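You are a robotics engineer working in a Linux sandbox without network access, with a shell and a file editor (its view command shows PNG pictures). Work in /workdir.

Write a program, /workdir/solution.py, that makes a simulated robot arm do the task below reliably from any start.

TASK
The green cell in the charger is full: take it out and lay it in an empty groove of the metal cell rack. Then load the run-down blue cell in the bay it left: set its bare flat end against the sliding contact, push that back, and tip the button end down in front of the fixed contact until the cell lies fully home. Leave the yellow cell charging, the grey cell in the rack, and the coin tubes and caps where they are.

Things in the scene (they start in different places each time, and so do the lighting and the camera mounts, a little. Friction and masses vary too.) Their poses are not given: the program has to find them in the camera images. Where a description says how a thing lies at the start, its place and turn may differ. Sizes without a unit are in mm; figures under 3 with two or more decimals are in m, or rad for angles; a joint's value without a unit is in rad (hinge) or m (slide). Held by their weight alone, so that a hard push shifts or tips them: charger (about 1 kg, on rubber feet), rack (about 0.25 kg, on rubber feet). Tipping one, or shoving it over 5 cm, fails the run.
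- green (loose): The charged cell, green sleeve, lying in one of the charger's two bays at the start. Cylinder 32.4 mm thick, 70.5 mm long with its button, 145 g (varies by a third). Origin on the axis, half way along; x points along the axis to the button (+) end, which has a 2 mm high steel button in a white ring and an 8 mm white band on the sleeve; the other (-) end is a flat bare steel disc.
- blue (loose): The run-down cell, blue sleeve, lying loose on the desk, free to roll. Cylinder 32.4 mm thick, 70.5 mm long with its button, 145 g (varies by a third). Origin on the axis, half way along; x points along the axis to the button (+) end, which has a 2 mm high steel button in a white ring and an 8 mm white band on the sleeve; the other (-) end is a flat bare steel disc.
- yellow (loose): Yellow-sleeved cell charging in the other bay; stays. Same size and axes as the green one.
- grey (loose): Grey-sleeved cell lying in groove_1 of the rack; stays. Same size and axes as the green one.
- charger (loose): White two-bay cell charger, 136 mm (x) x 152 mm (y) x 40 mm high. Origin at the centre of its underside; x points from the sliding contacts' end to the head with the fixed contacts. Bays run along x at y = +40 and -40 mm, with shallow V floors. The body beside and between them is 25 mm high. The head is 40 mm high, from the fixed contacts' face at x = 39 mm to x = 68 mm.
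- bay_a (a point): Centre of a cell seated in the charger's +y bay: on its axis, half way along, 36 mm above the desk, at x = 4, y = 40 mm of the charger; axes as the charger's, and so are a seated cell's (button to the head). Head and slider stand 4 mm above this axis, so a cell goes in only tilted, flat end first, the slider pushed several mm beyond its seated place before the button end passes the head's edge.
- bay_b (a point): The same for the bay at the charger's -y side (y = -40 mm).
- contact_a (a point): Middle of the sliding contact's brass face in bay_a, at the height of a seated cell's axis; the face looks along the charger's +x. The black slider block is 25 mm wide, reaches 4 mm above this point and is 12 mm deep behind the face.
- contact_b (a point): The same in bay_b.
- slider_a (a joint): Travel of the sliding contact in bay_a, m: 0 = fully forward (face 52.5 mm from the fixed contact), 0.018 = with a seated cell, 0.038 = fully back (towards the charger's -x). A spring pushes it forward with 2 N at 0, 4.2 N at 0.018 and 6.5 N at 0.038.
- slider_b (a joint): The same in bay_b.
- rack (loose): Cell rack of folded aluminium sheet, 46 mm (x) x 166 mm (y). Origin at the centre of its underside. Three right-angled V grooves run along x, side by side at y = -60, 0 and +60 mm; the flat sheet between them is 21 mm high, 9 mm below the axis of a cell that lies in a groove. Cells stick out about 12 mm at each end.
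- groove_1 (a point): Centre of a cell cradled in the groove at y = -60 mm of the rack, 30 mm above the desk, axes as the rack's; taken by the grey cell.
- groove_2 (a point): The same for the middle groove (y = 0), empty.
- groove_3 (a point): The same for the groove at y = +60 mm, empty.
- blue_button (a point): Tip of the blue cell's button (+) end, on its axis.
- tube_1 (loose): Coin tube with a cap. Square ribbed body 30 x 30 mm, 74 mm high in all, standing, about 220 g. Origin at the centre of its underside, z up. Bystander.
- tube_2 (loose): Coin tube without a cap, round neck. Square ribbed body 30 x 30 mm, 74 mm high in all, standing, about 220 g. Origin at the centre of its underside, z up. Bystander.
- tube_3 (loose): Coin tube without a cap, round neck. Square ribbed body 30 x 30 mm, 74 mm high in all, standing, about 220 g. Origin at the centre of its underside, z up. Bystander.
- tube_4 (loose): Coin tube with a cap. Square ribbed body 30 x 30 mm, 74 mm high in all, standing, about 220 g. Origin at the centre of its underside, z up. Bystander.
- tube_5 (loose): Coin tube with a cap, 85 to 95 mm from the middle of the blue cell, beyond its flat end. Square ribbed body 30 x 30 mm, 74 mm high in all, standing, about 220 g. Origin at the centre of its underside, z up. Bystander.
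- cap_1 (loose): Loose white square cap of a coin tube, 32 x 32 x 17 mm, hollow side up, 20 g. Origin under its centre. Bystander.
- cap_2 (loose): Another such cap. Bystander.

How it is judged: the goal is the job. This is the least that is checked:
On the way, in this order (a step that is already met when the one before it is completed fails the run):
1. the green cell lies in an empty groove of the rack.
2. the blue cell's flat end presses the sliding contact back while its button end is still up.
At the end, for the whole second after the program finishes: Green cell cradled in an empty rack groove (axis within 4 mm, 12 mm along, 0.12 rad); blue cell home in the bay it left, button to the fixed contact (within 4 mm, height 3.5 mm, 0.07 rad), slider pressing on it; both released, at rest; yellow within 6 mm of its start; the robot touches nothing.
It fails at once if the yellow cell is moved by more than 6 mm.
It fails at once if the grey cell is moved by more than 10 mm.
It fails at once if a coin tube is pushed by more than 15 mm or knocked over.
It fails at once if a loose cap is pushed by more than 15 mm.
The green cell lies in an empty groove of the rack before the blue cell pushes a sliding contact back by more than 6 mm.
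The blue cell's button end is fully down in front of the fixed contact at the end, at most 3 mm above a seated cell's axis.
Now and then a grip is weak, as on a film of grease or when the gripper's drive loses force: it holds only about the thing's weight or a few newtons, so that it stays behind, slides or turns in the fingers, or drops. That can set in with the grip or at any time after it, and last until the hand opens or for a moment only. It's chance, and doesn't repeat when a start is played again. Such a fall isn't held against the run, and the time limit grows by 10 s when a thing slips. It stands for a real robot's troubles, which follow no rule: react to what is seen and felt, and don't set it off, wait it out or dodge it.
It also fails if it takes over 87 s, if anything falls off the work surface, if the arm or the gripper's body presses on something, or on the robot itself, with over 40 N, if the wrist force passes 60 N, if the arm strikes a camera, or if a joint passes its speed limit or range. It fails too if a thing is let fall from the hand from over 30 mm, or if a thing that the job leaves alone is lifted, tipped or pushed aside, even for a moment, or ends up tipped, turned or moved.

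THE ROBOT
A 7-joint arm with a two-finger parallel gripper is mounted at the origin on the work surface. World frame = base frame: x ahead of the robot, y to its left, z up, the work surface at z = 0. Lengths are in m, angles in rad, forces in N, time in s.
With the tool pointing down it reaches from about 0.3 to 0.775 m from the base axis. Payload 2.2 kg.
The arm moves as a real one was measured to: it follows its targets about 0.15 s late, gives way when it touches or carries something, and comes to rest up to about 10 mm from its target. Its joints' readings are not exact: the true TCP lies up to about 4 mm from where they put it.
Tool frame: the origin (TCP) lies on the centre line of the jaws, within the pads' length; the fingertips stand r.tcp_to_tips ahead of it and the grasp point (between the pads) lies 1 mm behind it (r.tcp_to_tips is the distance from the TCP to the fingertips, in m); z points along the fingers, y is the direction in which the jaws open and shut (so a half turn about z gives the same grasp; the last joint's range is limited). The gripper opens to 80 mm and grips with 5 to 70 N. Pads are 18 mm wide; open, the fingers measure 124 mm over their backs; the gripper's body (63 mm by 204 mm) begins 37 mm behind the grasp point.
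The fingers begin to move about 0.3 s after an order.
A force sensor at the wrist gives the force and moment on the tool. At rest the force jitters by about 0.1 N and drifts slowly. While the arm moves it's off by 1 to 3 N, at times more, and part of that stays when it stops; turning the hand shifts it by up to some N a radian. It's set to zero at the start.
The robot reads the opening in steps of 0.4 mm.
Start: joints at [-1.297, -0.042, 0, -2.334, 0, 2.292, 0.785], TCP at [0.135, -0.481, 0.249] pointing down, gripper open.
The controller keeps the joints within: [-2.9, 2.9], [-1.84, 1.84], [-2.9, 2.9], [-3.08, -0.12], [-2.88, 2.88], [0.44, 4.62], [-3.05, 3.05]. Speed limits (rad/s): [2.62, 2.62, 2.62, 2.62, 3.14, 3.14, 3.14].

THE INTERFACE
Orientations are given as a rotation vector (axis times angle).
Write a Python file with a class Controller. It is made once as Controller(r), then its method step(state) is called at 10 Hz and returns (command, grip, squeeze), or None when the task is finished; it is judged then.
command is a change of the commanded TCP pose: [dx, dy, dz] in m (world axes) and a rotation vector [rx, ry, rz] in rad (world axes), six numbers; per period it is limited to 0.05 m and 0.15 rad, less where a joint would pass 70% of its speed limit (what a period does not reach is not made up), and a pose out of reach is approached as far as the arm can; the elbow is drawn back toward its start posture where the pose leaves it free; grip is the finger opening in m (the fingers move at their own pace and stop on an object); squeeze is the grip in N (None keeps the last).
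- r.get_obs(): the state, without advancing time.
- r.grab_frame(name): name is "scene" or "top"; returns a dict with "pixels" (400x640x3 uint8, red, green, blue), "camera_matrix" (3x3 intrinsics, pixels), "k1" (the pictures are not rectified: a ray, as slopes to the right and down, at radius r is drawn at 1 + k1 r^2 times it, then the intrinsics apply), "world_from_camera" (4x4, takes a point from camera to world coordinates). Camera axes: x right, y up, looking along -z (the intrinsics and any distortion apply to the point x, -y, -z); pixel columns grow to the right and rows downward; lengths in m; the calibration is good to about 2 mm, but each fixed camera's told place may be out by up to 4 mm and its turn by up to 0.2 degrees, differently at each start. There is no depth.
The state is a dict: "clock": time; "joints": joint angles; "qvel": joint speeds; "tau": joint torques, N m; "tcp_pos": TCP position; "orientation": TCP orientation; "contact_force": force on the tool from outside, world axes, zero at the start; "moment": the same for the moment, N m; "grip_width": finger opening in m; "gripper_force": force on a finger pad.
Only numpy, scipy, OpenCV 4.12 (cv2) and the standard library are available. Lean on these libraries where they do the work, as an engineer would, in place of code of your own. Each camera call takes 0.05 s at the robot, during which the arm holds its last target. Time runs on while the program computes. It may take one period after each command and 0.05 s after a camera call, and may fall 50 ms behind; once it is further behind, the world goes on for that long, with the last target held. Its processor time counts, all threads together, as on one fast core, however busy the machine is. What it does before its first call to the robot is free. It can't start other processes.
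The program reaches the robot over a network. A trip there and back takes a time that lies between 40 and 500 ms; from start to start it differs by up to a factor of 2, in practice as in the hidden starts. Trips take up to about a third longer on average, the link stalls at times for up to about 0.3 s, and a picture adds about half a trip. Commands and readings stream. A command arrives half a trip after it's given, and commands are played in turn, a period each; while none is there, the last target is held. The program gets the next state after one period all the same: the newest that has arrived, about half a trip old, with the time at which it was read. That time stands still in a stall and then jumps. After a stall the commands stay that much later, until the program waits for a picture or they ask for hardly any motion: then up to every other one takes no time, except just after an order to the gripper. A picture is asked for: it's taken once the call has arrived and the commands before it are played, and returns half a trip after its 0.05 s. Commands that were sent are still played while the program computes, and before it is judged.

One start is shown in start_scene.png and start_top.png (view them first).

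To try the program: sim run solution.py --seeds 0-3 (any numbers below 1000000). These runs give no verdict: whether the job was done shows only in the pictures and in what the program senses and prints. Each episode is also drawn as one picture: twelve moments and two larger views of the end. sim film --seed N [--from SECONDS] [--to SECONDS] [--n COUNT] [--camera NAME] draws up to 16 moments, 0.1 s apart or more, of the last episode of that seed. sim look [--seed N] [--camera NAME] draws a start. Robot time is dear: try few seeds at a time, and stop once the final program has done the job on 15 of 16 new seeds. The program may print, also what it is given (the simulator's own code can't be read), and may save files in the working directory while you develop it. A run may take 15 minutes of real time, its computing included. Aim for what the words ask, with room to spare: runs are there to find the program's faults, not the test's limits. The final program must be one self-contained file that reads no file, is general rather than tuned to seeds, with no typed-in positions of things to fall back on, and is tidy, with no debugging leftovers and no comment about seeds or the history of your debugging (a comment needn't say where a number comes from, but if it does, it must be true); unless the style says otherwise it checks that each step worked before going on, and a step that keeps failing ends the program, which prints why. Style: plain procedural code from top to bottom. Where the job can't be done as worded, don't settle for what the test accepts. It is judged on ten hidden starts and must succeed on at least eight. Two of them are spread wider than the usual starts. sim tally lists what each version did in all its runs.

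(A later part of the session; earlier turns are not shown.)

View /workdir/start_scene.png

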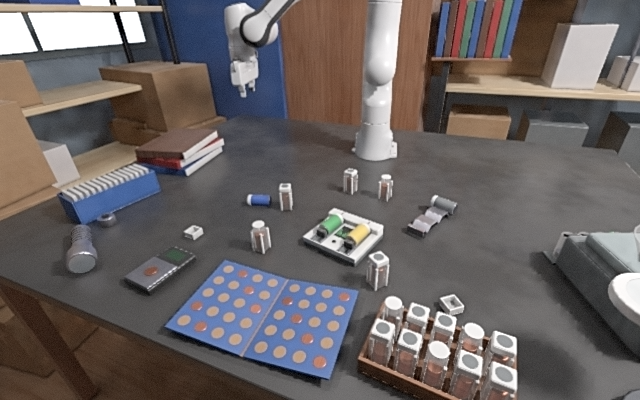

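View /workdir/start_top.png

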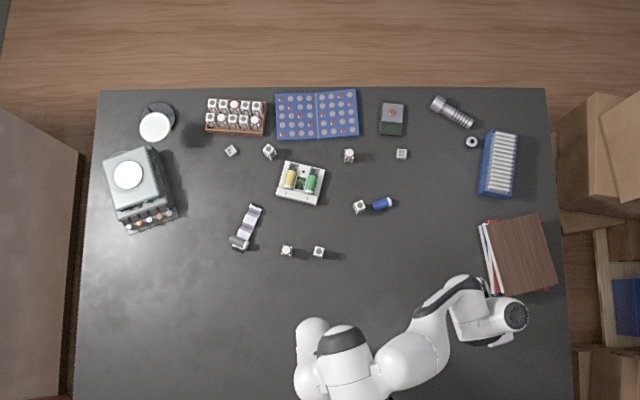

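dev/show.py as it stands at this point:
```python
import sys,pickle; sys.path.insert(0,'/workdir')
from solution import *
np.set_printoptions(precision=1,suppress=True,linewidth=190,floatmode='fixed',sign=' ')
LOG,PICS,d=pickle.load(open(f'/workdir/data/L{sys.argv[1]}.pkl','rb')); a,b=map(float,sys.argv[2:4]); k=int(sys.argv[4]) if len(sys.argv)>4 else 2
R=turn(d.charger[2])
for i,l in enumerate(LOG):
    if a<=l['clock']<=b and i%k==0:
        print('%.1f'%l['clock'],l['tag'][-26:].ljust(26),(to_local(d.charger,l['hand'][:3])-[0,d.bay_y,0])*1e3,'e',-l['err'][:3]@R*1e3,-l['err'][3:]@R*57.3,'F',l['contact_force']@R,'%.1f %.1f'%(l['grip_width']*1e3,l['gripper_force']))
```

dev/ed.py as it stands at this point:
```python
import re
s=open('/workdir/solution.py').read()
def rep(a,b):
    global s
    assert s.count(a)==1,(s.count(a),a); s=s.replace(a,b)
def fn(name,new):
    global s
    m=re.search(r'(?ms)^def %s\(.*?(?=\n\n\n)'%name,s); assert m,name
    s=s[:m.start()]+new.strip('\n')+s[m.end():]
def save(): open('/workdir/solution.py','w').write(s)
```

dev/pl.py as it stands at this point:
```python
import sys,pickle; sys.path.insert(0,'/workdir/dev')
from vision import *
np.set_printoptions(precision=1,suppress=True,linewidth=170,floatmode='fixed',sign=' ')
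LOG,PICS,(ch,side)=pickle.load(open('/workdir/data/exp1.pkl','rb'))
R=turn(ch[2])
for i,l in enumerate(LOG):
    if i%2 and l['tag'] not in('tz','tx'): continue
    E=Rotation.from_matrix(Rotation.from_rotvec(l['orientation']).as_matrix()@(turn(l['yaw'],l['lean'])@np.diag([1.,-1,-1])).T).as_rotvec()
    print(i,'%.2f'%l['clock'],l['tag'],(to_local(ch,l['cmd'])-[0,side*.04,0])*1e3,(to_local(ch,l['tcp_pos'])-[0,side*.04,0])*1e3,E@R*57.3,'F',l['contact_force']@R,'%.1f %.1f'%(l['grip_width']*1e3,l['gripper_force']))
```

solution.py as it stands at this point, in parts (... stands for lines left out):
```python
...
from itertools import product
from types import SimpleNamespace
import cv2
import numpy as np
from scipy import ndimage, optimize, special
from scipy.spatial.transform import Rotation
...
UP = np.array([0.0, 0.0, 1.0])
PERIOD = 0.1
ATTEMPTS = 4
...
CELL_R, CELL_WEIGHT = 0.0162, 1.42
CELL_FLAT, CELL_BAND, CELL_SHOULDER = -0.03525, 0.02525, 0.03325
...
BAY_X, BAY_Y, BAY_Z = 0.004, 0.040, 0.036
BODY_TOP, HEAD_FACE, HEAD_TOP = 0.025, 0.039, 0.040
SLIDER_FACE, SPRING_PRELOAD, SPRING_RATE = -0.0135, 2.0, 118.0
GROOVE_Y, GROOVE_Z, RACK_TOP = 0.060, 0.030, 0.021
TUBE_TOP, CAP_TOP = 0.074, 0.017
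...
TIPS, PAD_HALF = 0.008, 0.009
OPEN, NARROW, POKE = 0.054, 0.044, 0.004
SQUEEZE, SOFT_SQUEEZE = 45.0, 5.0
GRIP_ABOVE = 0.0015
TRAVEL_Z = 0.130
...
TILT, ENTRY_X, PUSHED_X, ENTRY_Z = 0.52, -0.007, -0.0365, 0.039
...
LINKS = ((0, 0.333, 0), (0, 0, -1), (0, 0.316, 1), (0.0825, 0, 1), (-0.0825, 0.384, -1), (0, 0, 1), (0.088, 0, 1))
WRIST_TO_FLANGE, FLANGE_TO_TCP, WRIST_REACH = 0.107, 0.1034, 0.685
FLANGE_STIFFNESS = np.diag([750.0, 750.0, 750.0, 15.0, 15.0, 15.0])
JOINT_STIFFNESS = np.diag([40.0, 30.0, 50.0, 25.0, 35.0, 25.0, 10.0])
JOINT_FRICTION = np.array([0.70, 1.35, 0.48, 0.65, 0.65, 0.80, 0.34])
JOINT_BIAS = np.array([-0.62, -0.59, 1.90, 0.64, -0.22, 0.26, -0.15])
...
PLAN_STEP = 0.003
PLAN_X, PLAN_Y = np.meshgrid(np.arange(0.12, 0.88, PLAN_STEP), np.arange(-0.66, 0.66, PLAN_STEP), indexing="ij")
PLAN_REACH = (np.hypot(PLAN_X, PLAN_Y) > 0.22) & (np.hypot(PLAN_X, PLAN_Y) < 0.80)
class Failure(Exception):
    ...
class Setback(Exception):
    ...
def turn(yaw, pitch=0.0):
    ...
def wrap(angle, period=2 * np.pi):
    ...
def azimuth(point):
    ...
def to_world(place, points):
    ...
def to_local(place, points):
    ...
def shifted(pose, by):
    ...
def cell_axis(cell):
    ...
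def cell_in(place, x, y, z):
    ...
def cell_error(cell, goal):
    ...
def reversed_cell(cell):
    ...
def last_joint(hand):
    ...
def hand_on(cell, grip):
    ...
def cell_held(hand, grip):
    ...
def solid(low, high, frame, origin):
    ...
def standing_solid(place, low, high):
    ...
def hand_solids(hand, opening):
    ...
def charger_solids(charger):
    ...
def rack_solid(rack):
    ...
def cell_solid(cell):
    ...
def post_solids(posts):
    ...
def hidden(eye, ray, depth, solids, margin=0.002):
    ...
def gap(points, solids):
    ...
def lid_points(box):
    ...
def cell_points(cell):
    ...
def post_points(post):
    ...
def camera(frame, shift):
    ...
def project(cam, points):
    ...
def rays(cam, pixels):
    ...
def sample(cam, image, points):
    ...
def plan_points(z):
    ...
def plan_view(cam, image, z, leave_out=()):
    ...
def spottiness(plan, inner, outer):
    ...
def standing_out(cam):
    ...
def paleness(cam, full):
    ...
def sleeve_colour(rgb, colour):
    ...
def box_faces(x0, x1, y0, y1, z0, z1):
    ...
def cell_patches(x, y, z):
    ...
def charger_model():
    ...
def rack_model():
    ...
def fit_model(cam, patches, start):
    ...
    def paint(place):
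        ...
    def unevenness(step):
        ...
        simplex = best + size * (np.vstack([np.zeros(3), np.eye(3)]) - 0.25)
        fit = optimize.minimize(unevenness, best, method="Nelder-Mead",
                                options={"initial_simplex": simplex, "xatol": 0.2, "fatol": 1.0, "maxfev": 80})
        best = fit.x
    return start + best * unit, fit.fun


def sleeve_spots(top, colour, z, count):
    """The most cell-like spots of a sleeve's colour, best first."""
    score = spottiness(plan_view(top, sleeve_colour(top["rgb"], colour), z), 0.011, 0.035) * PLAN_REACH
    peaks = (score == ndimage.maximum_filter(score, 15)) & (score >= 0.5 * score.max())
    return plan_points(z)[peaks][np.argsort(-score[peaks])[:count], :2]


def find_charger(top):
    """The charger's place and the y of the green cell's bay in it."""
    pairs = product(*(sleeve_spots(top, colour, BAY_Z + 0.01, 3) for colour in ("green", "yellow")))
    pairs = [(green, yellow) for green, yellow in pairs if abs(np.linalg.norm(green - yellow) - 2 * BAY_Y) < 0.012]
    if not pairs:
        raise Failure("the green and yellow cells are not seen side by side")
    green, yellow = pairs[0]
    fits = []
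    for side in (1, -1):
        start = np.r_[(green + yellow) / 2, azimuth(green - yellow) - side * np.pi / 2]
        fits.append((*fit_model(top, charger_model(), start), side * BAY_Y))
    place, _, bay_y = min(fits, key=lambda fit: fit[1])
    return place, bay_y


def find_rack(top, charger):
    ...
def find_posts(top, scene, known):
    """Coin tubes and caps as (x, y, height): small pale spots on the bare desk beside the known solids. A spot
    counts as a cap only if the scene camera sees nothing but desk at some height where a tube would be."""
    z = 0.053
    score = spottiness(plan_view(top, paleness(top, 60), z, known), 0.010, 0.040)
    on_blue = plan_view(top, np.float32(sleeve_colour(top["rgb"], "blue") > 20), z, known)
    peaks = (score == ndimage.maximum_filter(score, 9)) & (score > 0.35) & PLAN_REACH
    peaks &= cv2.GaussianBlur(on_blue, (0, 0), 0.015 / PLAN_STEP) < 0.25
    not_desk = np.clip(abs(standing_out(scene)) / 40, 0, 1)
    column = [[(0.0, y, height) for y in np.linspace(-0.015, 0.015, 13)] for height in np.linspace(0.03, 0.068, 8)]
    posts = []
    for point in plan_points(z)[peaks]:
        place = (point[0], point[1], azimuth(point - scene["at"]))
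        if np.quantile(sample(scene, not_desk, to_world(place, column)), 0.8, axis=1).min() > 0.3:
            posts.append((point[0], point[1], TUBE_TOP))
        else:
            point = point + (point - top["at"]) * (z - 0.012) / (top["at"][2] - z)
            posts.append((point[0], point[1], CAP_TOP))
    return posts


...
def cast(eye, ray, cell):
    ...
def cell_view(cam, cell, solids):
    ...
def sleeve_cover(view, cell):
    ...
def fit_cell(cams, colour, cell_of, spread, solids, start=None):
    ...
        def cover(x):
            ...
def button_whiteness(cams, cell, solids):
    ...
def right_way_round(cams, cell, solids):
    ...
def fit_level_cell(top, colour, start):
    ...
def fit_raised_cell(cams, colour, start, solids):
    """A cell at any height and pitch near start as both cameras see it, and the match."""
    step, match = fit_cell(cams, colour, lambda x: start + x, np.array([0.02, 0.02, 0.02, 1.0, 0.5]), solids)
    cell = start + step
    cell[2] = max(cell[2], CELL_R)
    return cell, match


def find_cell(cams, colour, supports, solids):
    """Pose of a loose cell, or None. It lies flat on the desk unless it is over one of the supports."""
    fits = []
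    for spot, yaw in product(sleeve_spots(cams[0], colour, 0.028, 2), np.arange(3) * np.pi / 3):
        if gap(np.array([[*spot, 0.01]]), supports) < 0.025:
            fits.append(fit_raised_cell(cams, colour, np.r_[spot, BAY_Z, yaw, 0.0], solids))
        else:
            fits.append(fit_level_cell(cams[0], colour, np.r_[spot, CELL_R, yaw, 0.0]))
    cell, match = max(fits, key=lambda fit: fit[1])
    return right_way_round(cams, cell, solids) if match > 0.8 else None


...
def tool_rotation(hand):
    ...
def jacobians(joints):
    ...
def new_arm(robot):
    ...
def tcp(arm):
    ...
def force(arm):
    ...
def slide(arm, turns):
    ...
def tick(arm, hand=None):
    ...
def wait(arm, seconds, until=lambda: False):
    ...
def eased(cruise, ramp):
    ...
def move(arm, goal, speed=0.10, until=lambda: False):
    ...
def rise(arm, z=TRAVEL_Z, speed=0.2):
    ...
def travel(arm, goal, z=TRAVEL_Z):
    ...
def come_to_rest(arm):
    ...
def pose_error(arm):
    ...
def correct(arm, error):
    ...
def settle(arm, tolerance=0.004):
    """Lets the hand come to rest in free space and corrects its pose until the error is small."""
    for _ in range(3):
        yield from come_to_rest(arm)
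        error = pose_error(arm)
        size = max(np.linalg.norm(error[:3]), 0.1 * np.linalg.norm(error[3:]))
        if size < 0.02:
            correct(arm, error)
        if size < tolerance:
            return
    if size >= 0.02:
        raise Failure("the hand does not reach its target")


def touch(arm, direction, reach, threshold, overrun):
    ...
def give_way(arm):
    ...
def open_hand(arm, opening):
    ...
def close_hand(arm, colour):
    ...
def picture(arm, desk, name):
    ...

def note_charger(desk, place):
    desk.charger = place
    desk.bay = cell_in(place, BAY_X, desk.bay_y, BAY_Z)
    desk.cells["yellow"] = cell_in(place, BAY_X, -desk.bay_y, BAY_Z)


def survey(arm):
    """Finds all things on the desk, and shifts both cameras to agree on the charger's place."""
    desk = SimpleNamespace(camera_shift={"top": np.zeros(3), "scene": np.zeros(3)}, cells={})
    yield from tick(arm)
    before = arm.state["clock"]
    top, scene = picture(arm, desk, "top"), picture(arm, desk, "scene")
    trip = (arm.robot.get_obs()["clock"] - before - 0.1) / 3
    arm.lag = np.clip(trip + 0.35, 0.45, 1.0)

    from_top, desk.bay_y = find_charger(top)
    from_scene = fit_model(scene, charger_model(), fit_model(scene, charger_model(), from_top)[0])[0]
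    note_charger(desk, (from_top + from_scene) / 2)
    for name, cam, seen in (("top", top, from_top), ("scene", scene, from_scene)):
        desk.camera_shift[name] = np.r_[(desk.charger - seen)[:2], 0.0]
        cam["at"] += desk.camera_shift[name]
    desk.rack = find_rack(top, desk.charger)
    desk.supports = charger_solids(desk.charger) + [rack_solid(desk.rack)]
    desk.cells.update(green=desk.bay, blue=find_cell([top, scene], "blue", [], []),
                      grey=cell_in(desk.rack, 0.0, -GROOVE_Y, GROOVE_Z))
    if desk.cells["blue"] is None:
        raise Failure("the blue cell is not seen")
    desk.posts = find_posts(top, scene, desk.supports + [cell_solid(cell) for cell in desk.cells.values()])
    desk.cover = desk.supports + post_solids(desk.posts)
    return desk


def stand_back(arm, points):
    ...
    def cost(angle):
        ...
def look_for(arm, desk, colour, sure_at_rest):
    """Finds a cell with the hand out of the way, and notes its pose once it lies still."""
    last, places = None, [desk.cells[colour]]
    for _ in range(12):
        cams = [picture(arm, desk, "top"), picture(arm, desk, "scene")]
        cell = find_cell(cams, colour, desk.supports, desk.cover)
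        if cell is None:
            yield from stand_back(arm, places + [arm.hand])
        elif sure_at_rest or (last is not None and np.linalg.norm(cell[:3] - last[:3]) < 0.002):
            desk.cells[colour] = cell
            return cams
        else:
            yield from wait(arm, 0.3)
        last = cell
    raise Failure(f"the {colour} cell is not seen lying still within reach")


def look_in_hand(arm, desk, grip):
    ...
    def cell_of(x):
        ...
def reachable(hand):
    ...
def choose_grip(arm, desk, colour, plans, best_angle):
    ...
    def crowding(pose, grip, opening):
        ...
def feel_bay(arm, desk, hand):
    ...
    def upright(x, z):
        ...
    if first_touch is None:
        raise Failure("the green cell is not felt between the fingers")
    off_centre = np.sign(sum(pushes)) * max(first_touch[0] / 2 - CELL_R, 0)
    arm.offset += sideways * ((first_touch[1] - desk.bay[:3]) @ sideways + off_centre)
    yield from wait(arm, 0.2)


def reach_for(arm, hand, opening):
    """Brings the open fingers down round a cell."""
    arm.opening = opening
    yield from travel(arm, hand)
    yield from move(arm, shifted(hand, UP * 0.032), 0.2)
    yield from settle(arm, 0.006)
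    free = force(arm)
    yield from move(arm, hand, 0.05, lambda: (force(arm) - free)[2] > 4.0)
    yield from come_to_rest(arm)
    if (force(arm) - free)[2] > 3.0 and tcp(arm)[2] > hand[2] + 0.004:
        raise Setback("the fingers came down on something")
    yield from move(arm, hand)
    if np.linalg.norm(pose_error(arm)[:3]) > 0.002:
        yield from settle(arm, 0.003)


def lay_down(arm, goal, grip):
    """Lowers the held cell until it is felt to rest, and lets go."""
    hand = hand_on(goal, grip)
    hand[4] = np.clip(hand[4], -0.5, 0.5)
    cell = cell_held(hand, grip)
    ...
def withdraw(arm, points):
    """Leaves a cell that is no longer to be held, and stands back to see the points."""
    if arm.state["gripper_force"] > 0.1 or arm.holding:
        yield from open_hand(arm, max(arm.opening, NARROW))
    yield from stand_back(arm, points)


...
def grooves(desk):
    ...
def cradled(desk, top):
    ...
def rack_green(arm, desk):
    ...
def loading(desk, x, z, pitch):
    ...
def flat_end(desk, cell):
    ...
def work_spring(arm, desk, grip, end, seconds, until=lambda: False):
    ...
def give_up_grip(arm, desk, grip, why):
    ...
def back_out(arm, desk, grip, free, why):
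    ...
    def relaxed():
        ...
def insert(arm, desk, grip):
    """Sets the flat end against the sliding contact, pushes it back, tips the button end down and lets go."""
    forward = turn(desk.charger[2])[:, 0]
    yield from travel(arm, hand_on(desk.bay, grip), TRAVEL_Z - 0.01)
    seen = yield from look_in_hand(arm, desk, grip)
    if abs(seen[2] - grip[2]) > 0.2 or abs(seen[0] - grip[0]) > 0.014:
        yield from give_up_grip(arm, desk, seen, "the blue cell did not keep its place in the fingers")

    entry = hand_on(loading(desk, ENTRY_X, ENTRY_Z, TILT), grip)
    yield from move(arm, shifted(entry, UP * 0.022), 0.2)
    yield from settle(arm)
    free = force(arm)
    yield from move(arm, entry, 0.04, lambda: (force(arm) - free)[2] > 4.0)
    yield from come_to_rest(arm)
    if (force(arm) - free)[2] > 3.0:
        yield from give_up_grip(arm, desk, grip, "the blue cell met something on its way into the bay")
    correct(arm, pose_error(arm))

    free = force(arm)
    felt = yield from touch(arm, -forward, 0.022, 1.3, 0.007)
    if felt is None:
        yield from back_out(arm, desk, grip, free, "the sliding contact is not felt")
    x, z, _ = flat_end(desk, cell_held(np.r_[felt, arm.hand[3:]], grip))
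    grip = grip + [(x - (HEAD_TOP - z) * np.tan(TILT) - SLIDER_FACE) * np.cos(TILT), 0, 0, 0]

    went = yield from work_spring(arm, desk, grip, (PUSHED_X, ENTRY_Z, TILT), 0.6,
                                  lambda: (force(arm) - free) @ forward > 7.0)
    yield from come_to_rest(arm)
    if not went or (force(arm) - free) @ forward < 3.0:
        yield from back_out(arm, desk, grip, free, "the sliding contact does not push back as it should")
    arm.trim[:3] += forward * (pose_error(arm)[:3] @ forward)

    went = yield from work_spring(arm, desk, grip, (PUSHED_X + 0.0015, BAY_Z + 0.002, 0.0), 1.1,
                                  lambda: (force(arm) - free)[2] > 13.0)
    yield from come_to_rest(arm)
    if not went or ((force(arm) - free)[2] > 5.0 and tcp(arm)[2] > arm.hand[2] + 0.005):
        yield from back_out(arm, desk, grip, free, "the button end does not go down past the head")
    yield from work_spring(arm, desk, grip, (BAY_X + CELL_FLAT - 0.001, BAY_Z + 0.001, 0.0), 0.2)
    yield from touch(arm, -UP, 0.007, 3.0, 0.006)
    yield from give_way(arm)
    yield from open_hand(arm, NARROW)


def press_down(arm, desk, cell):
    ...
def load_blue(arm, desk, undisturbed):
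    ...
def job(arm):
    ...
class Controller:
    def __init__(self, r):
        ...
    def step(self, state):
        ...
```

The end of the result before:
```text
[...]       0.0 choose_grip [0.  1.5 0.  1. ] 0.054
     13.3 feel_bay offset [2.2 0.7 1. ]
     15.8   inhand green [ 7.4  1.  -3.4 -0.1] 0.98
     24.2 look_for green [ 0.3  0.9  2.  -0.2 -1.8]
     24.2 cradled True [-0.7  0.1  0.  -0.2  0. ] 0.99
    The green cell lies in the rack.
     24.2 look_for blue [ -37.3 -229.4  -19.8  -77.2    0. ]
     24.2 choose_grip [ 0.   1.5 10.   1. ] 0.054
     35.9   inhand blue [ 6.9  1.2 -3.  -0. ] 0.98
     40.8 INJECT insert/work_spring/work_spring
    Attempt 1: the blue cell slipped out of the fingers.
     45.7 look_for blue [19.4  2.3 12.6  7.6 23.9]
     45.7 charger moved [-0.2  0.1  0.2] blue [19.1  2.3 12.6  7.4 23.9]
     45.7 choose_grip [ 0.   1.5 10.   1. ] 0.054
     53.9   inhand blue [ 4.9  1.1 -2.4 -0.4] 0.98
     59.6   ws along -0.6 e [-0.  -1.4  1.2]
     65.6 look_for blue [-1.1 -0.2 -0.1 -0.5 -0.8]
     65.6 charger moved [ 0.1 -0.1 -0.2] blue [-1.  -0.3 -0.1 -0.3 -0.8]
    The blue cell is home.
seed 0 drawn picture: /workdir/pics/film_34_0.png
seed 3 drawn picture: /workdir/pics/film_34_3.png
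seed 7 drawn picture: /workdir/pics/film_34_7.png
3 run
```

```bash
cd /workdir; python3 dev/show.py 0 14 25 4;  python3 dev/show.py 7 41 53 3; sim film --seed 0 --from 14.6 --to 24 --n 12; sim film --seed 7 --from 33.5 --to 53 --n 12
```

```text
14.6 travel/move                [  7.7 -30.6 130.0] e [-4.2 32.6  0.1] [-0.2 -0.1 -7.1] F [ 1.6  1.4 -1.2] 31.8 45.0
15.0 travel/move                [  34.0 -136.7  130.0] e [-25.1 106.0   1.6] [ -0.5  -0.2 -25.7] F [ 1.7  3.0 -1.2] 32.1 5.0
15.4 travel/move                [  88.9 -252.1  130.0] e [-48.0 111.2   5.0] [ -1.1  -0.1 -30.9] F [ 0.8  2.0 -0.3] 35.9 0.0
15.8 travel/move                [ 169.1 -355.6  130.0] e [-70.4 102.9   7.9] [ -1.8   0.5 -31.1] F [-0.2  1.6 -0.0] 33.6 0.0
16.2 raw/stand_back/travel/move [ 178.3 -290.9  138.3] e [ -2.3 -59.8  -1.3] [-2.2  0.7 -0.3] F [ 3.2  1.1 -1.2] 0.8 0.0
16.6 raw/stand_back/travel/move [ 222.4 -154.2  157.5] e [ -52.9 -137.8  -26.4] [-0.2 -1.2  8.2] F [-0.6  2.9 -0.8] 0.4 0.0
17.0 raw/stand_back/travel/move [263.5 -81.2 169.2] e [-48.3 -71.9 -15.9] [ 0.3 -2.5  5.4] F [-0.1  6.7  1.7] 0.4 0.0
17.4 look_for/wait              [266.8 -76.4 170.0] e [-4.9 -1.1 -1.1] [ 0.4 -0.7  1.0] F [ 1.6  5.1 -1.3] 0.4 0.0
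19.1 reach_for/travel/move      [252.3 -87.1 167.5] e [ 13.8  16.3   4.5] [ 0.1  0.2 -0.5] F [ 1.4  4.0  0.2] 0.4 0.0
19.5 reach_for/travel/move      [ 165.7 -152.8  152.5] e [ 85.2  71.2  21.2] [-0.0  1.1 -6.1] F [ 2.7  4.5 -0.1] 3.8 0.0
19.9 reach_for/travel/move      [  66.7 -232.2  135.0] e [ 100.4   85.0   31.4] [-1.1  2.3 -8.5] F [ 1.5  6.3 -1.3] 42.7 0.0
20.3 reach_for/move             [  38.8 -255.4  126.8] e [ 31.2  26.6  11.7] [-1.4  0.4 -2.9] F [-0.8  5.1  0.3] 54.1 0.0
20.7 reach_for/move             [  38.8 -255.4   81.8] e [  0.6   1.8  44.0] [-1.1 -0.2 -0.4] F [-0.1  4.4 -0.4] 54.1 0.0
21.1 reach_for/move             [  38.8 -255.4   49.7] e [  3.3   5.1  34.5] [-0.3 -0.6 -0.4] F [ 1.2  4.6  0.0] 54.1 0.0
21.5 r/settle/come_to_rest/wait [  38.8 -255.4   49.7] e [-0.3  2.1 32.6] [-0.5  0.6 -0.1] F [  7.7   7.5  28.7] 54.1 14.2
21.9 r/settle/come_to_rest/wait [  38.8 -255.4   49.7] e [-0.9  2.0 32.6] [-0.3  0.9 -0.0] F [  7.2   7.2  29.3] 54.1 14.2
22.3 ch_for/settle/come_to_rest [  38.8 -255.4   49.7] e [-1.2  1.9 32.5] [-0.2  1.1  0.0] F [  7.6   7.1  29.4] 54.1 14.4
22.6 r/settle/come_to_rest/wait [  38.8 -255.4   49.7] e [-1.3  1.8 32.5] [-0.1  1.2 -0.1] F [  7.7   7.4  29.7] 54.1 14.4
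41.3 r/settle/come_to_rest/wait [  5.7  23.7  79.6] e [  0.6   0.2  21.9] [ 0.1  0.2  0.1] F [ 1.8  0.6  1.4] 54.1 0.0
41.6 r/settle/come_to_rest/wait [  5.7  23.7  79.6] e [ 1.2  0.2 -1.1] [ 0.0  0.3  0.2] F [ 1.6  0.8 -0.9] 54.1 0.0
41.9 reach_for/move             [  5.7  23.7  78.1] e [-0.6 -0.0  1.5] [ 0.0  0.6  0.2] F [ 1.4  0.8 -0.6] 54.1 0.0
42.2 reach_for/move             [  5.7  23.7  65.9] e [-0.8 -0.0 13.8] [ 0.0  0.6  0.3] F [ 1.5  1.0 -0.2] 54.1 0.0
42.5 reach_for/move             [  5.7  23.7  52.2] e [-0.6 -0.1 21.1] [-0.0  0.4  0.2] F [ 1.4  1.5  0.3] 54.1 0.0
42.8 each_for/come_to_rest/wait [  5.7  23.7  47.6] e [-0.7 -0.3 10.7] [-0.1  0.3  0.1] F [ 1.7 -0.0 -0.1] 54.1 0.0
43.1 each_for/come_to_rest/wait [  5.7  23.7  47.6] e [-1.4 -0.5  1.3] [-0.1  0.4 -0.0] F [ 1.9  1.2  1.3] 54.1 0.7
43.4 reach_for/move             [  5.7  23.7  47.6] e [-1.5 -0.5  1.2] [-0.1  0.4 -0.0] F [ 3.6  1.1  2.3] 54.1 1.2
43.7 close_hand/wait            [  5.7  23.7  47.6] e [-1.5 -0.5  1.2] [-0.1  0.4 -0.0] F [ 3.4  1.2  2.3] 54.1 1.2
44.0 close_hand/wait            [  5.7  23.7  47.6] e [-1.5 -0.5  1.2] [-0.1  0.4 -0.0] F [ 3.8  1.4  2.7] 54.1 1.2
44.3 close_hand/wait            [  5.7  23.7  47.6] e [-1.9 -0.5  1.4] [-0.1  0.4 -0.0] F [ 1.1  1.1 -0.2] 35.9 0.0
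44.6 rise/move                  [  5.7  23.7  61.7] e [ -2.2  -0.5 -12.5] [-0.1  0.5 -0.0] F [ 1.5  1.0 -0.2] 31.8 43.4
44.9 rise/move                  [  5.7  23.7  94.7] e [ -3.3  -0.6 -41.8] [-0.1  0.6  0.0] F [ 2.1  0.5 -2.2] 31.8 43.5
45.2 rise/move                  [   5.7   23.7  122.9] e [ -6.6  -1.2 -42.0] [-0.4  0.7 -0.3] F [ 0.5  0.2 -2.2] 31.8 43.5
45.5 insert/travel/move         [   5.7   23.4  129.9] e [ -5.6  -1.1 -12.1] [-0.7  0.6 -1.5] F [ 1.4  1.7 -2.4] 31.8 43.5
45.8 insert/travel/move         [   5.4   20.6  128.7] e [-3.0  1.9  3.0] [ -2.2   0.4 -12.2] F [ 1.4  0.9 -1.3] 31.8 43.5
46.1 insert/travel/move         [   4.9   15.5  126.5] e [-1.1  6.9  4.5] [ -4.6  -0.8 -26.8] F [ 1.4  0.5 -0.8] 31.8 43.5
46.4 insert/travel/move         [   4.5   10.0  124.2] e [-1.0  7.6  4.8] [ -4.9  -2.4 -33.1] F [ 1.5  1.0 -0.6] 31.8 43.5
46.7 insert/travel/move         [   4.1    4.5  121.9] e [-2.6  8.0  4.7] [ -3.2  -3.8 -32.7] F [-0.0  2.1 -1.2] 31.8 43.5
47.0 insert/travel/move         [   3.9    0.9  120.4] e [-2.2  5.0  1.5] [ -1.6  -3.3 -25.6] F [ 1.9  1.8 -1.2] 31.8 43.5
47.3 _in_hand/come_to_rest/wait [  3.9  -0.1 120.0] e [-2.6  1.4 -0.8] [ -0.7  -1.4 -10.5] F [ 1.2  1.2  0.8] 31.8 43.5
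47.6 _in_hand/come_to_rest/wait [  3.9  -0.1 120.0] e [-2.5  0.2 -0.8] [-0.2 -0.2 -1.5] F [ 0.2  1.7 -2.1] 31.8 43.5
47.9 insert/move                [  4.4  -0.1 118.9] e [-2.8  0.0  0.9] [-0.0  0.8  0.1] F [ 0.7  1.6 -1.9] 31.8 43.5
48.5 insert/move                [  9.1  -0.1 108.8] e [-7.4  0.6 10.8] [-0.1  8.2  0.2] F [ 0.6  1.1 -1.6] 31.8 43.5
48.8 insert/move                [17.5 -0.1 91.0] e [-10.4   3.7  23.9] [ 0.2 16.5 -0.2] F [ 0.9  2.3 -1.6] 31.8 43.5
49.1 insert/move                [22.2 -0.1 80.9] e [-6.5  4.3 18.7] [ 0.7 12.8 -0.1] F [ 0.7  1.8 -2.2] 31.8 43.5
49.4 t/settle/come_to_rest/wait [22.7 -0.1 79.8] e [-2.7  1.9  3.8] [ 0.2  3.7  0.0] F [-0.4  1.6 -1.7] 31.8 43.5
49.7 t/settle/come_to_rest/wait [22.7 -0.1 79.8] e [-2.6 -0.6  0.2] [-0.4  0.5 -0.0] F [ 0.1  1.4 -2.0] 31.8 43.5
50.0 insert/move                [22.7 -0.1 76.2] e [-2.6 -0.6  4.5] [-0.8  0.3 -0.2] F [-0.1  1.4 -2.0] 31.8 43.5
50.3 insert/move                [22.7 -0.1 65.2] e [-2.2  0.4 14.3] [-0.4  0.2 -0.0] F [ 0.1  1.6 -1.5] 31.8 43.5
50.6 insert/move                [22.7 -0.1 57.8] e [-0.5  0.5 11.8] [ 0.1  0.0  0.1] F [ 0.7  0.4 -1.6] 31.8 43.5
50.9 insert/come_to_rest/wait   [22.7 -0.1 57.8] e [ 1.1  1.3  2.4] [ 0.3 -0.2  0.1] F [ 1.6  2.2  1.7] 31.8 43.4
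51.2 insert/come_to_rest        [22.7 -0.1 57.8] e [ 0.8  1.3  2.3] [ 0.5 -0.1  0.2] F [ 2.3  1.9  1.0] 31.8 43.4
51.5 give_up_grip/lay_down/move [22.1 -0.1 57.8] e [ 1.3  1.4  2.3] [ 0.6 -4.6  0.3] F [ 2.4  1.4  1.2] 31.8 43.4
51.8 n/settle/come_to_rest/wait [21.7 -0.1 57.8] e [-0.4  1.3  1.8] [ 0.5 -4.9  0.2] F [ 2.3  2.4  2.4] 31.8 43.4
52.1 n/settle/come_to_rest/wait [21.7 -0.1 57.8] e [ 0.3  1.1  2.8] [ 0.3 -0.9  0.3] F [ 1.8  2.3  1.1] 31.8 43.4
52.4 ive_up_grip/lay_down/touch [21.7 -0.1 56.2] e [ 0.5  1.1  4.6] [ 0.3 -0.3  0.4] F [ 2.1  1.8  1.2] 31.8 43.4
52.7 ive_up_grip/lay_down/touch [21.7 -0.1 51.2] e [ 0.2  0.9  9.4] [ 0.3 -0.2  0.3] F [ 3.1  3.1  2.6] 31.8 43.4
53.0 ip/lay_down/open_hand/wait [21.7 -0.1 60.4] e [-0.7  0.5 -0.3] [-0.1  0.0 -0.2] F [ 3.0  2.8  5.9] 31.8 43.5
picture: /workdir/pics/part_0_0.png
picture: /workdir/pics/part_1_7.png
```

View /workdir/pics/part_0_0.png

View /workdir/pics/part_1_7.png

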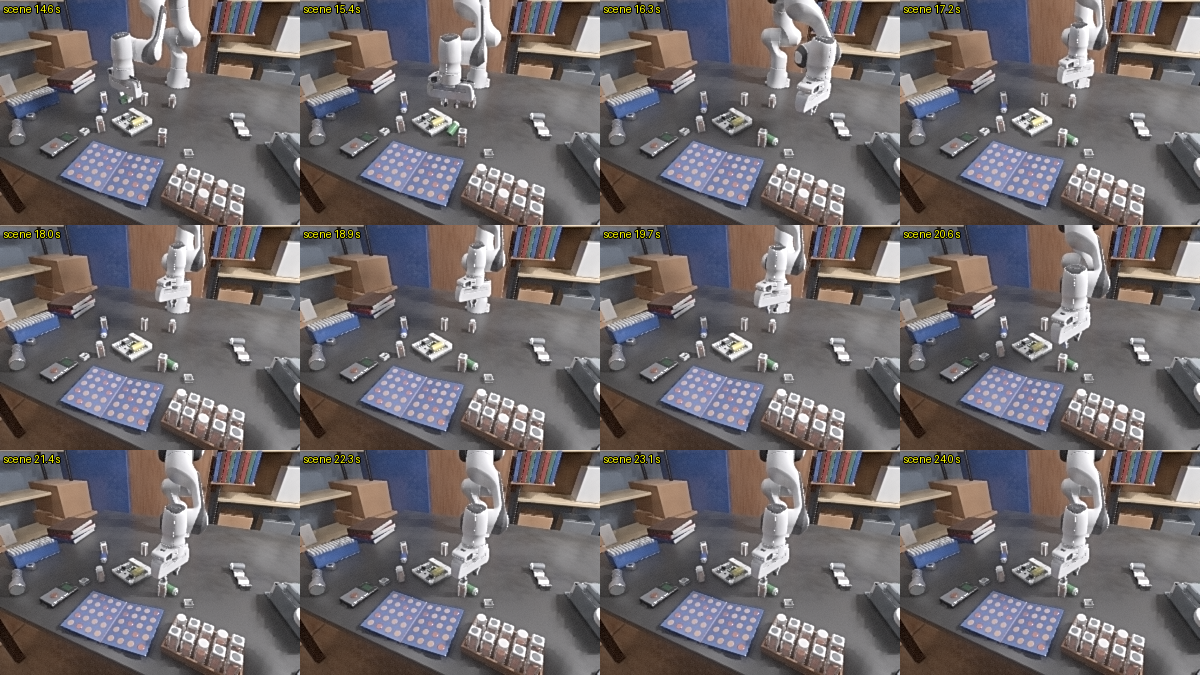

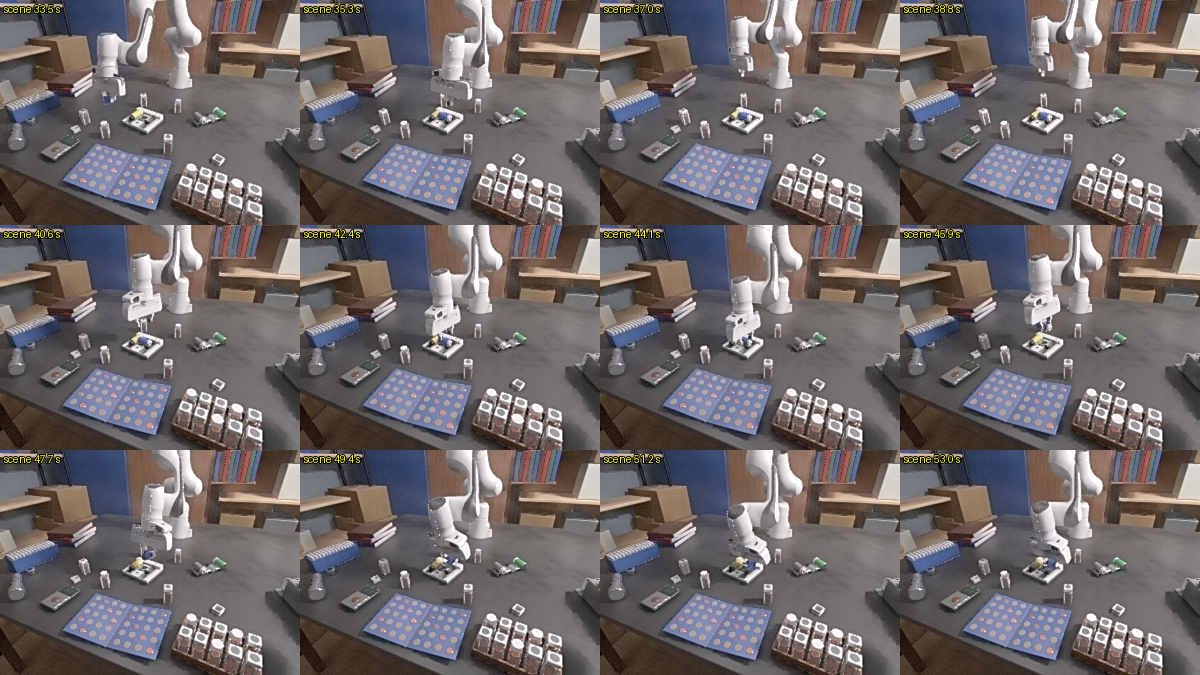

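```bash
cd /workdir; cat > dev/feat2.py <<'E'
import sys,pickle,time; sys.path.insert(0,'/workdir')
import solution; from solution import *
np.set_printoptions(precision=2,suppress=True,linewidth=220)
for s in range(16):
    o,fr=pickle.load(open(f'/workdir/data/s{s}.pkl','rb'))
    R=SimpleNamespace(get_obs=lambda:o,grab_frame=lambda n:fr[0][n]); arm=new_arm(R)
    g=survey(arm)
    try:
        while 1: next(g)
    except StopIteration as e: d=e.value
    top,sc=[camera(fr[0][n],d.camera_shift[n]) for n in('top','scene')]
    so=standing_out(sc); A=[];B=[];C=[]
    grey=sc['rgb'].mean(2); tex=cv2.morphologyEx(grey,cv2.MORPH_GRADIENT,np.ones((3,3),np.uint8))
    for x,y,h in d.posts:
        if abs(y)>.5 or x<.28: continue
        p=np.array([x,y,0]); 
        if h<.05: p=np.array([x,y,.012]); p=p+(top['at']-p)*(.053-.012)/(top['at'][2]-.012)
        pl=(p[0],p[1],azimuth(p-sc['at']))
        col=to_world(pl,[[(0,y,z) for y in np.linspace(-.015,.015,13)] for z in np.linspace(.03,.068,8)])
        A.append(np.quantile(sample(sc,abs(so),col),.8,axis=1).min())
        col=to_world(pl,[[(0,y,z) for y in np.linspace(-.018,.018,19)] for z in np.linspace(.028,.068,9)])
        B.append(np.quantile(sample(sc,tex,col),.7,axis=1).min())
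    sp=[spottiness(plan_view(top,sleeve_colour(top['rgb'],c),.028),.011,.035)*PLAN_REACH for c in('green','blue')]
    print(s,np.sort(A).round(),np.sort(B).round(),'spot',[round(float(x.max()),1) for x in sp])
for s in (0,1,2,3,6,7,10,15):
    LOG,PICS,d=pickle.load(open(f'/workdir/data/L{s}.pkl','rb')); top=dict(PICS[-2][2]); top['rgb']=top['rgb'].astype(np.float32)
    sp=spottiness(plan_view(top,sleeve_colour(top['rgb'],'green'),.028),.011,.035)*PLAN_REACH
    near=np.hypot(PLAN_X-d.charger[0],PLAN_Y-d.charger[1])<.06; sb=spottiness(plan_view(top,sleeve_colour(top['rgb'],'blue'),.028),.011,.035)*PLAN_REACH
    print(s,'display %.1f cell %.1f blue %.1f'%(sp[near].max(),sp[~near].max(),sb.max()))
E
OMP_NUM_THREADS=1 python3 dev/feat2.py
```

```text
0 [ 2.  2. 10. 52. 63. 70. 72.] [ 6.  6. 29. 30. 37. 57. 71.] spot [25.4, 42.3]
1 [  2.   5.  66.  78.  84.  94. 100.] [ 5.  7. 46. 52. 59. 61. 67.] spot [26.8, 46.5]
2 [ 2.  6. 20. 51. 65. 73. 77.] [ 6.  7. 39. 41. 53. 61. 67.] spot [23.0, 44.9]
3 [ 2.  2. 55. 60. 74. 82. 89.] [ 6.  8. 55. 57. 63. 66. 75.] spot [24.2, 42.7]
4 [ 3.  3. 56. 61. 62. 73.] [ 6.  8. 50. 71. 76. 79.] spot [24.1, 41.1]
5 [  1.  37.  74.  75.  94. 110.] [ 5. 46. 49. 52. 61. 69.] spot [21.8, 40.4]
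6 [ 2.  5. 22. 31. 42. 67. 89.] [ 6.  7. 32. 33. 37. 52. 63.] spot [25.5, 37.0]
7 [ 2.  3. 22. 65. 65. 68. 83.] [ 6.  8. 32. 50. 52. 56. 79.] spot [26.1, 50.2]
8 [ 3.  3. 35. 60. 61. 62. 67.] [ 6.  6. 43. 61. 62. 66. 68.] spot [25.4, 32.2]
9 [ 2.  3. 50. 56. 60. 66. 78.] [ 6.  6. 49. 59. 67. 69. 74.] spot [25.4, 37.1]
10 [ 2.  4. 48. 55. 62. 81. 93.] [ 5.  6. 30. 45. 53. 73. 88.] spot [21.3, 37.2]
11 [ 2. 34. 58. 70. 81. 82.] [ 7. 37. 50. 59. 66. 78.] spot [25.4, 50.4]
12 [  3.   3.  71.  77.  85.  87. 103.] [ 6.  7. 51. 60. 62. 66. 81.] spot [24.8, 47.9]
13 [ 2.  2. 76. 82. 86. 97.] [ 6.  6. 49. 61. 64. 73.] spot [19.4, 38.0]
14 [ 3.  3. 26. 42. 55. 59. 81.] [ 7.  7. 40. 46. 46. 60. 78.] spot [25.1, 43.6]
15 [ 3.  3. 64. 67. 69. 82. 88.] [ 6.  6. 49. 52. 55. 58. 78.] spot [20.0, 44.2]
0 display 6.8 cell 26.7 blue 41.2
1 display 10.0 cell 27.4 blue 47.4
2 display 4.3 cell 22.2 blue 41.1
3 display 8.1 cell 24.1 blue 34.0
6 display 7.1 cell 25.6 blue 40.1
7 display 8.1 cell 26.2 blue 47.4
10 display 6.5 cell 20.9 blue 37.6
15 display 6.1 cell 22.8 blue 38.0
```

```bash
cd /workdir; python3 - <<'E'
import sys; sys.path.insert(0,'/workdir/dev')
from ed import *
rep('''    not_desk = np.clip(abs(standing_out(scene)) / 40, 0, 1)
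    column = [[(0.0, y, height) for y in np.linspace(-0.015, 0.015, 13)] for height in np.linspace(0.03, 0.068, 8)]
''','''    edges = cv2.morphologyEx(scene["rgb"].mean(2), cv2.MORPH_GRADIENT, np.ones((3, 3), np.uint8))
    column = [[(0.0, y, height) for y in np.linspace(-0.018, 0.018, 19)] for height in np.linspace(0.028, 0.068, 9)]
''')
rep("sample(scene, not_desk, to_world(place, column)), 0.8, axis=1).min() > 0.3:","sample(scene, edges, to_world(place, column)), 0.7, axis=1).min() > 15:")
rep("sees nothing but desk at some height","sees plain desk at some height")
fn('sleeve_spots','''
def sleeve_score(top, colour, z):
    """Plan view of how vivid a cell-sized spot of a sleeve's colour is."""
    return spottiness(plan_view(top, sleeve_colour(top["rgb"], colour), z), 0.011, 0.035) * PLAN_REACH


def sleeve_spots(top, colour, z, count, vivid=0.0):
    """The best spots of a sleeve's colour that are at least half as vivid as the given and the best one."""
    score = sleeve_score(top, colour, z)
    peaks = (score == ndimage.maximum_filter(score, 15)) & (score >= 0.5 * max(score.max(), vivid))
    return plan_points(z)[peaks][np.argsort(-score[peaks])[:count], :2]
''')
rep("def find_cell(cams, colour, supports, solids):","def find_cell(cams, colour, supports, solids, vivid=0.0):")
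rep("    fits = []\n    for spot, yaw in product(sleeve_spots(cams[0], colour, 0.028, 2), ","    fits = [(None, 0.0)]\n    for spot, yaw in product(sleeve_spots(cams[0], colour, 0.028, 2, vivid), ")
rep("find_cell(cams, colour, desk.supports, desk.cover)","find_cell(cams, colour, desk.supports, desk.cover, desk.vivid[colour])")
rep('''    desk.posts = find_posts(top, scene, desk.supports + [cell_solid(cell) for cell in desk.cells.values()])
''','''    desk.vivid = {colour: sleeve_score(top, colour, 0.028).max() for colour in ("green", "blue")}
    desk.posts = find_posts(top, scene, known_solids(desk))
''')
rep('''def survey(arm):''','''def known_solids(desk):
    return desk.supports + [cell_solid(cell) for cell in desk.cells.values()]


def follow_posts(desk, cams):
    """Notes where tubes and caps stand now, since a falling cell may have nudged them."""
    now = find_posts(*cams, known_solids(desk))
    for i, post in enumerate(desk.posts):
        desk.posts[i] = next((new for new in now if np.linalg.norm(np.subtract(new, post)) < 0.02), post)


def survey(arm):''')
rep('''            desk.cells[colour] = cell
            return cams''','''            desk.cells[colour] = cell
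            if not sure_at_rest:
                follow_posts(desk, cams)
            return cams''')
fn('reach_for','''
def reach_for(arm, hand, opening):
    """Brings the open fingers down round a cell."""
    arm.opening = opening
    yield from travel(arm, hand)
    yield from move(arm, shifted(hand, UP * max(0.032, TUBE_TOP - 0.01 - hand[2])), 0.2)
    yield from settle(arm, 0.006)
    free = force(arm)
    yield from move(arm, hand, 0.05, lambda: (force(arm) - free)[2] > 4.0)
    yield from come_to_rest(arm)
    if (force(arm) - free)[2] > 3.0 and tcp(arm)[2] > hand[2] + 0.004:
        raise Setback("the hand came down on something")
    yield from move(arm, hand)
    if np.linalg.norm(pose_error(arm)[:3]) > 0.002:
        yield from settle(arm, 0.003)
''')
rep('''        raise Failure("the hand does not reach its target")''','''        raise Setback("the hand did not reach its target")''')
rep('''    if (force(arm) - free)[2] > 3.0:
        yield from give_up_grip(arm, desk, grip, "the blue cell met something on its way into the bay")
    correct(arm, pose_error(arm))
''','''    if (force(arm) - free)[2] > 2.0:
        early = max(tcp(arm)[2] - entry[2], 0.0)
        if early > 0.007:
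            yield from give_up_grip(arm, desk, grip, "the blue cell met something on its way into the bay")
        yield from move(arm, shifted(entry, UP * (early + 0.003)))
        yield from come_to_rest(arm)
    correct(arm, pose_error(arm))
''')
rep("(PUSHED_X, ENTRY_Z, TILT), 0.6,","(PUSHED_X, max(z - 0.001, ENTRY_Z), TILT), 0.6,")
rep('''    if arm.state["gripper_force"] > 0.1 or arm.holding:
        yield from open_hand''','''    if arm.holding or (arm.opening < NARROW and arm.state["gripper_force"] > 0.1 and arm.opening != POKE):
        yield from open_hand''')
save()
E
sed -n '/^def withdraw/,/^# ---/p' solution.py
```

```text
def withdraw(arm, points):
    """Leaves a cell that is no longer to be held, and stands back to see the points."""
    if arm.holding or (arm.opening < NARROW and arm.state["gripper_force"] > 0.1 and arm.opening != POKE):
        yield from open_hand(arm, max(arm.opening, NARROW))
    yield from stand_back(arm, points)


# ---------------------------------------------------------------- the green cell
```

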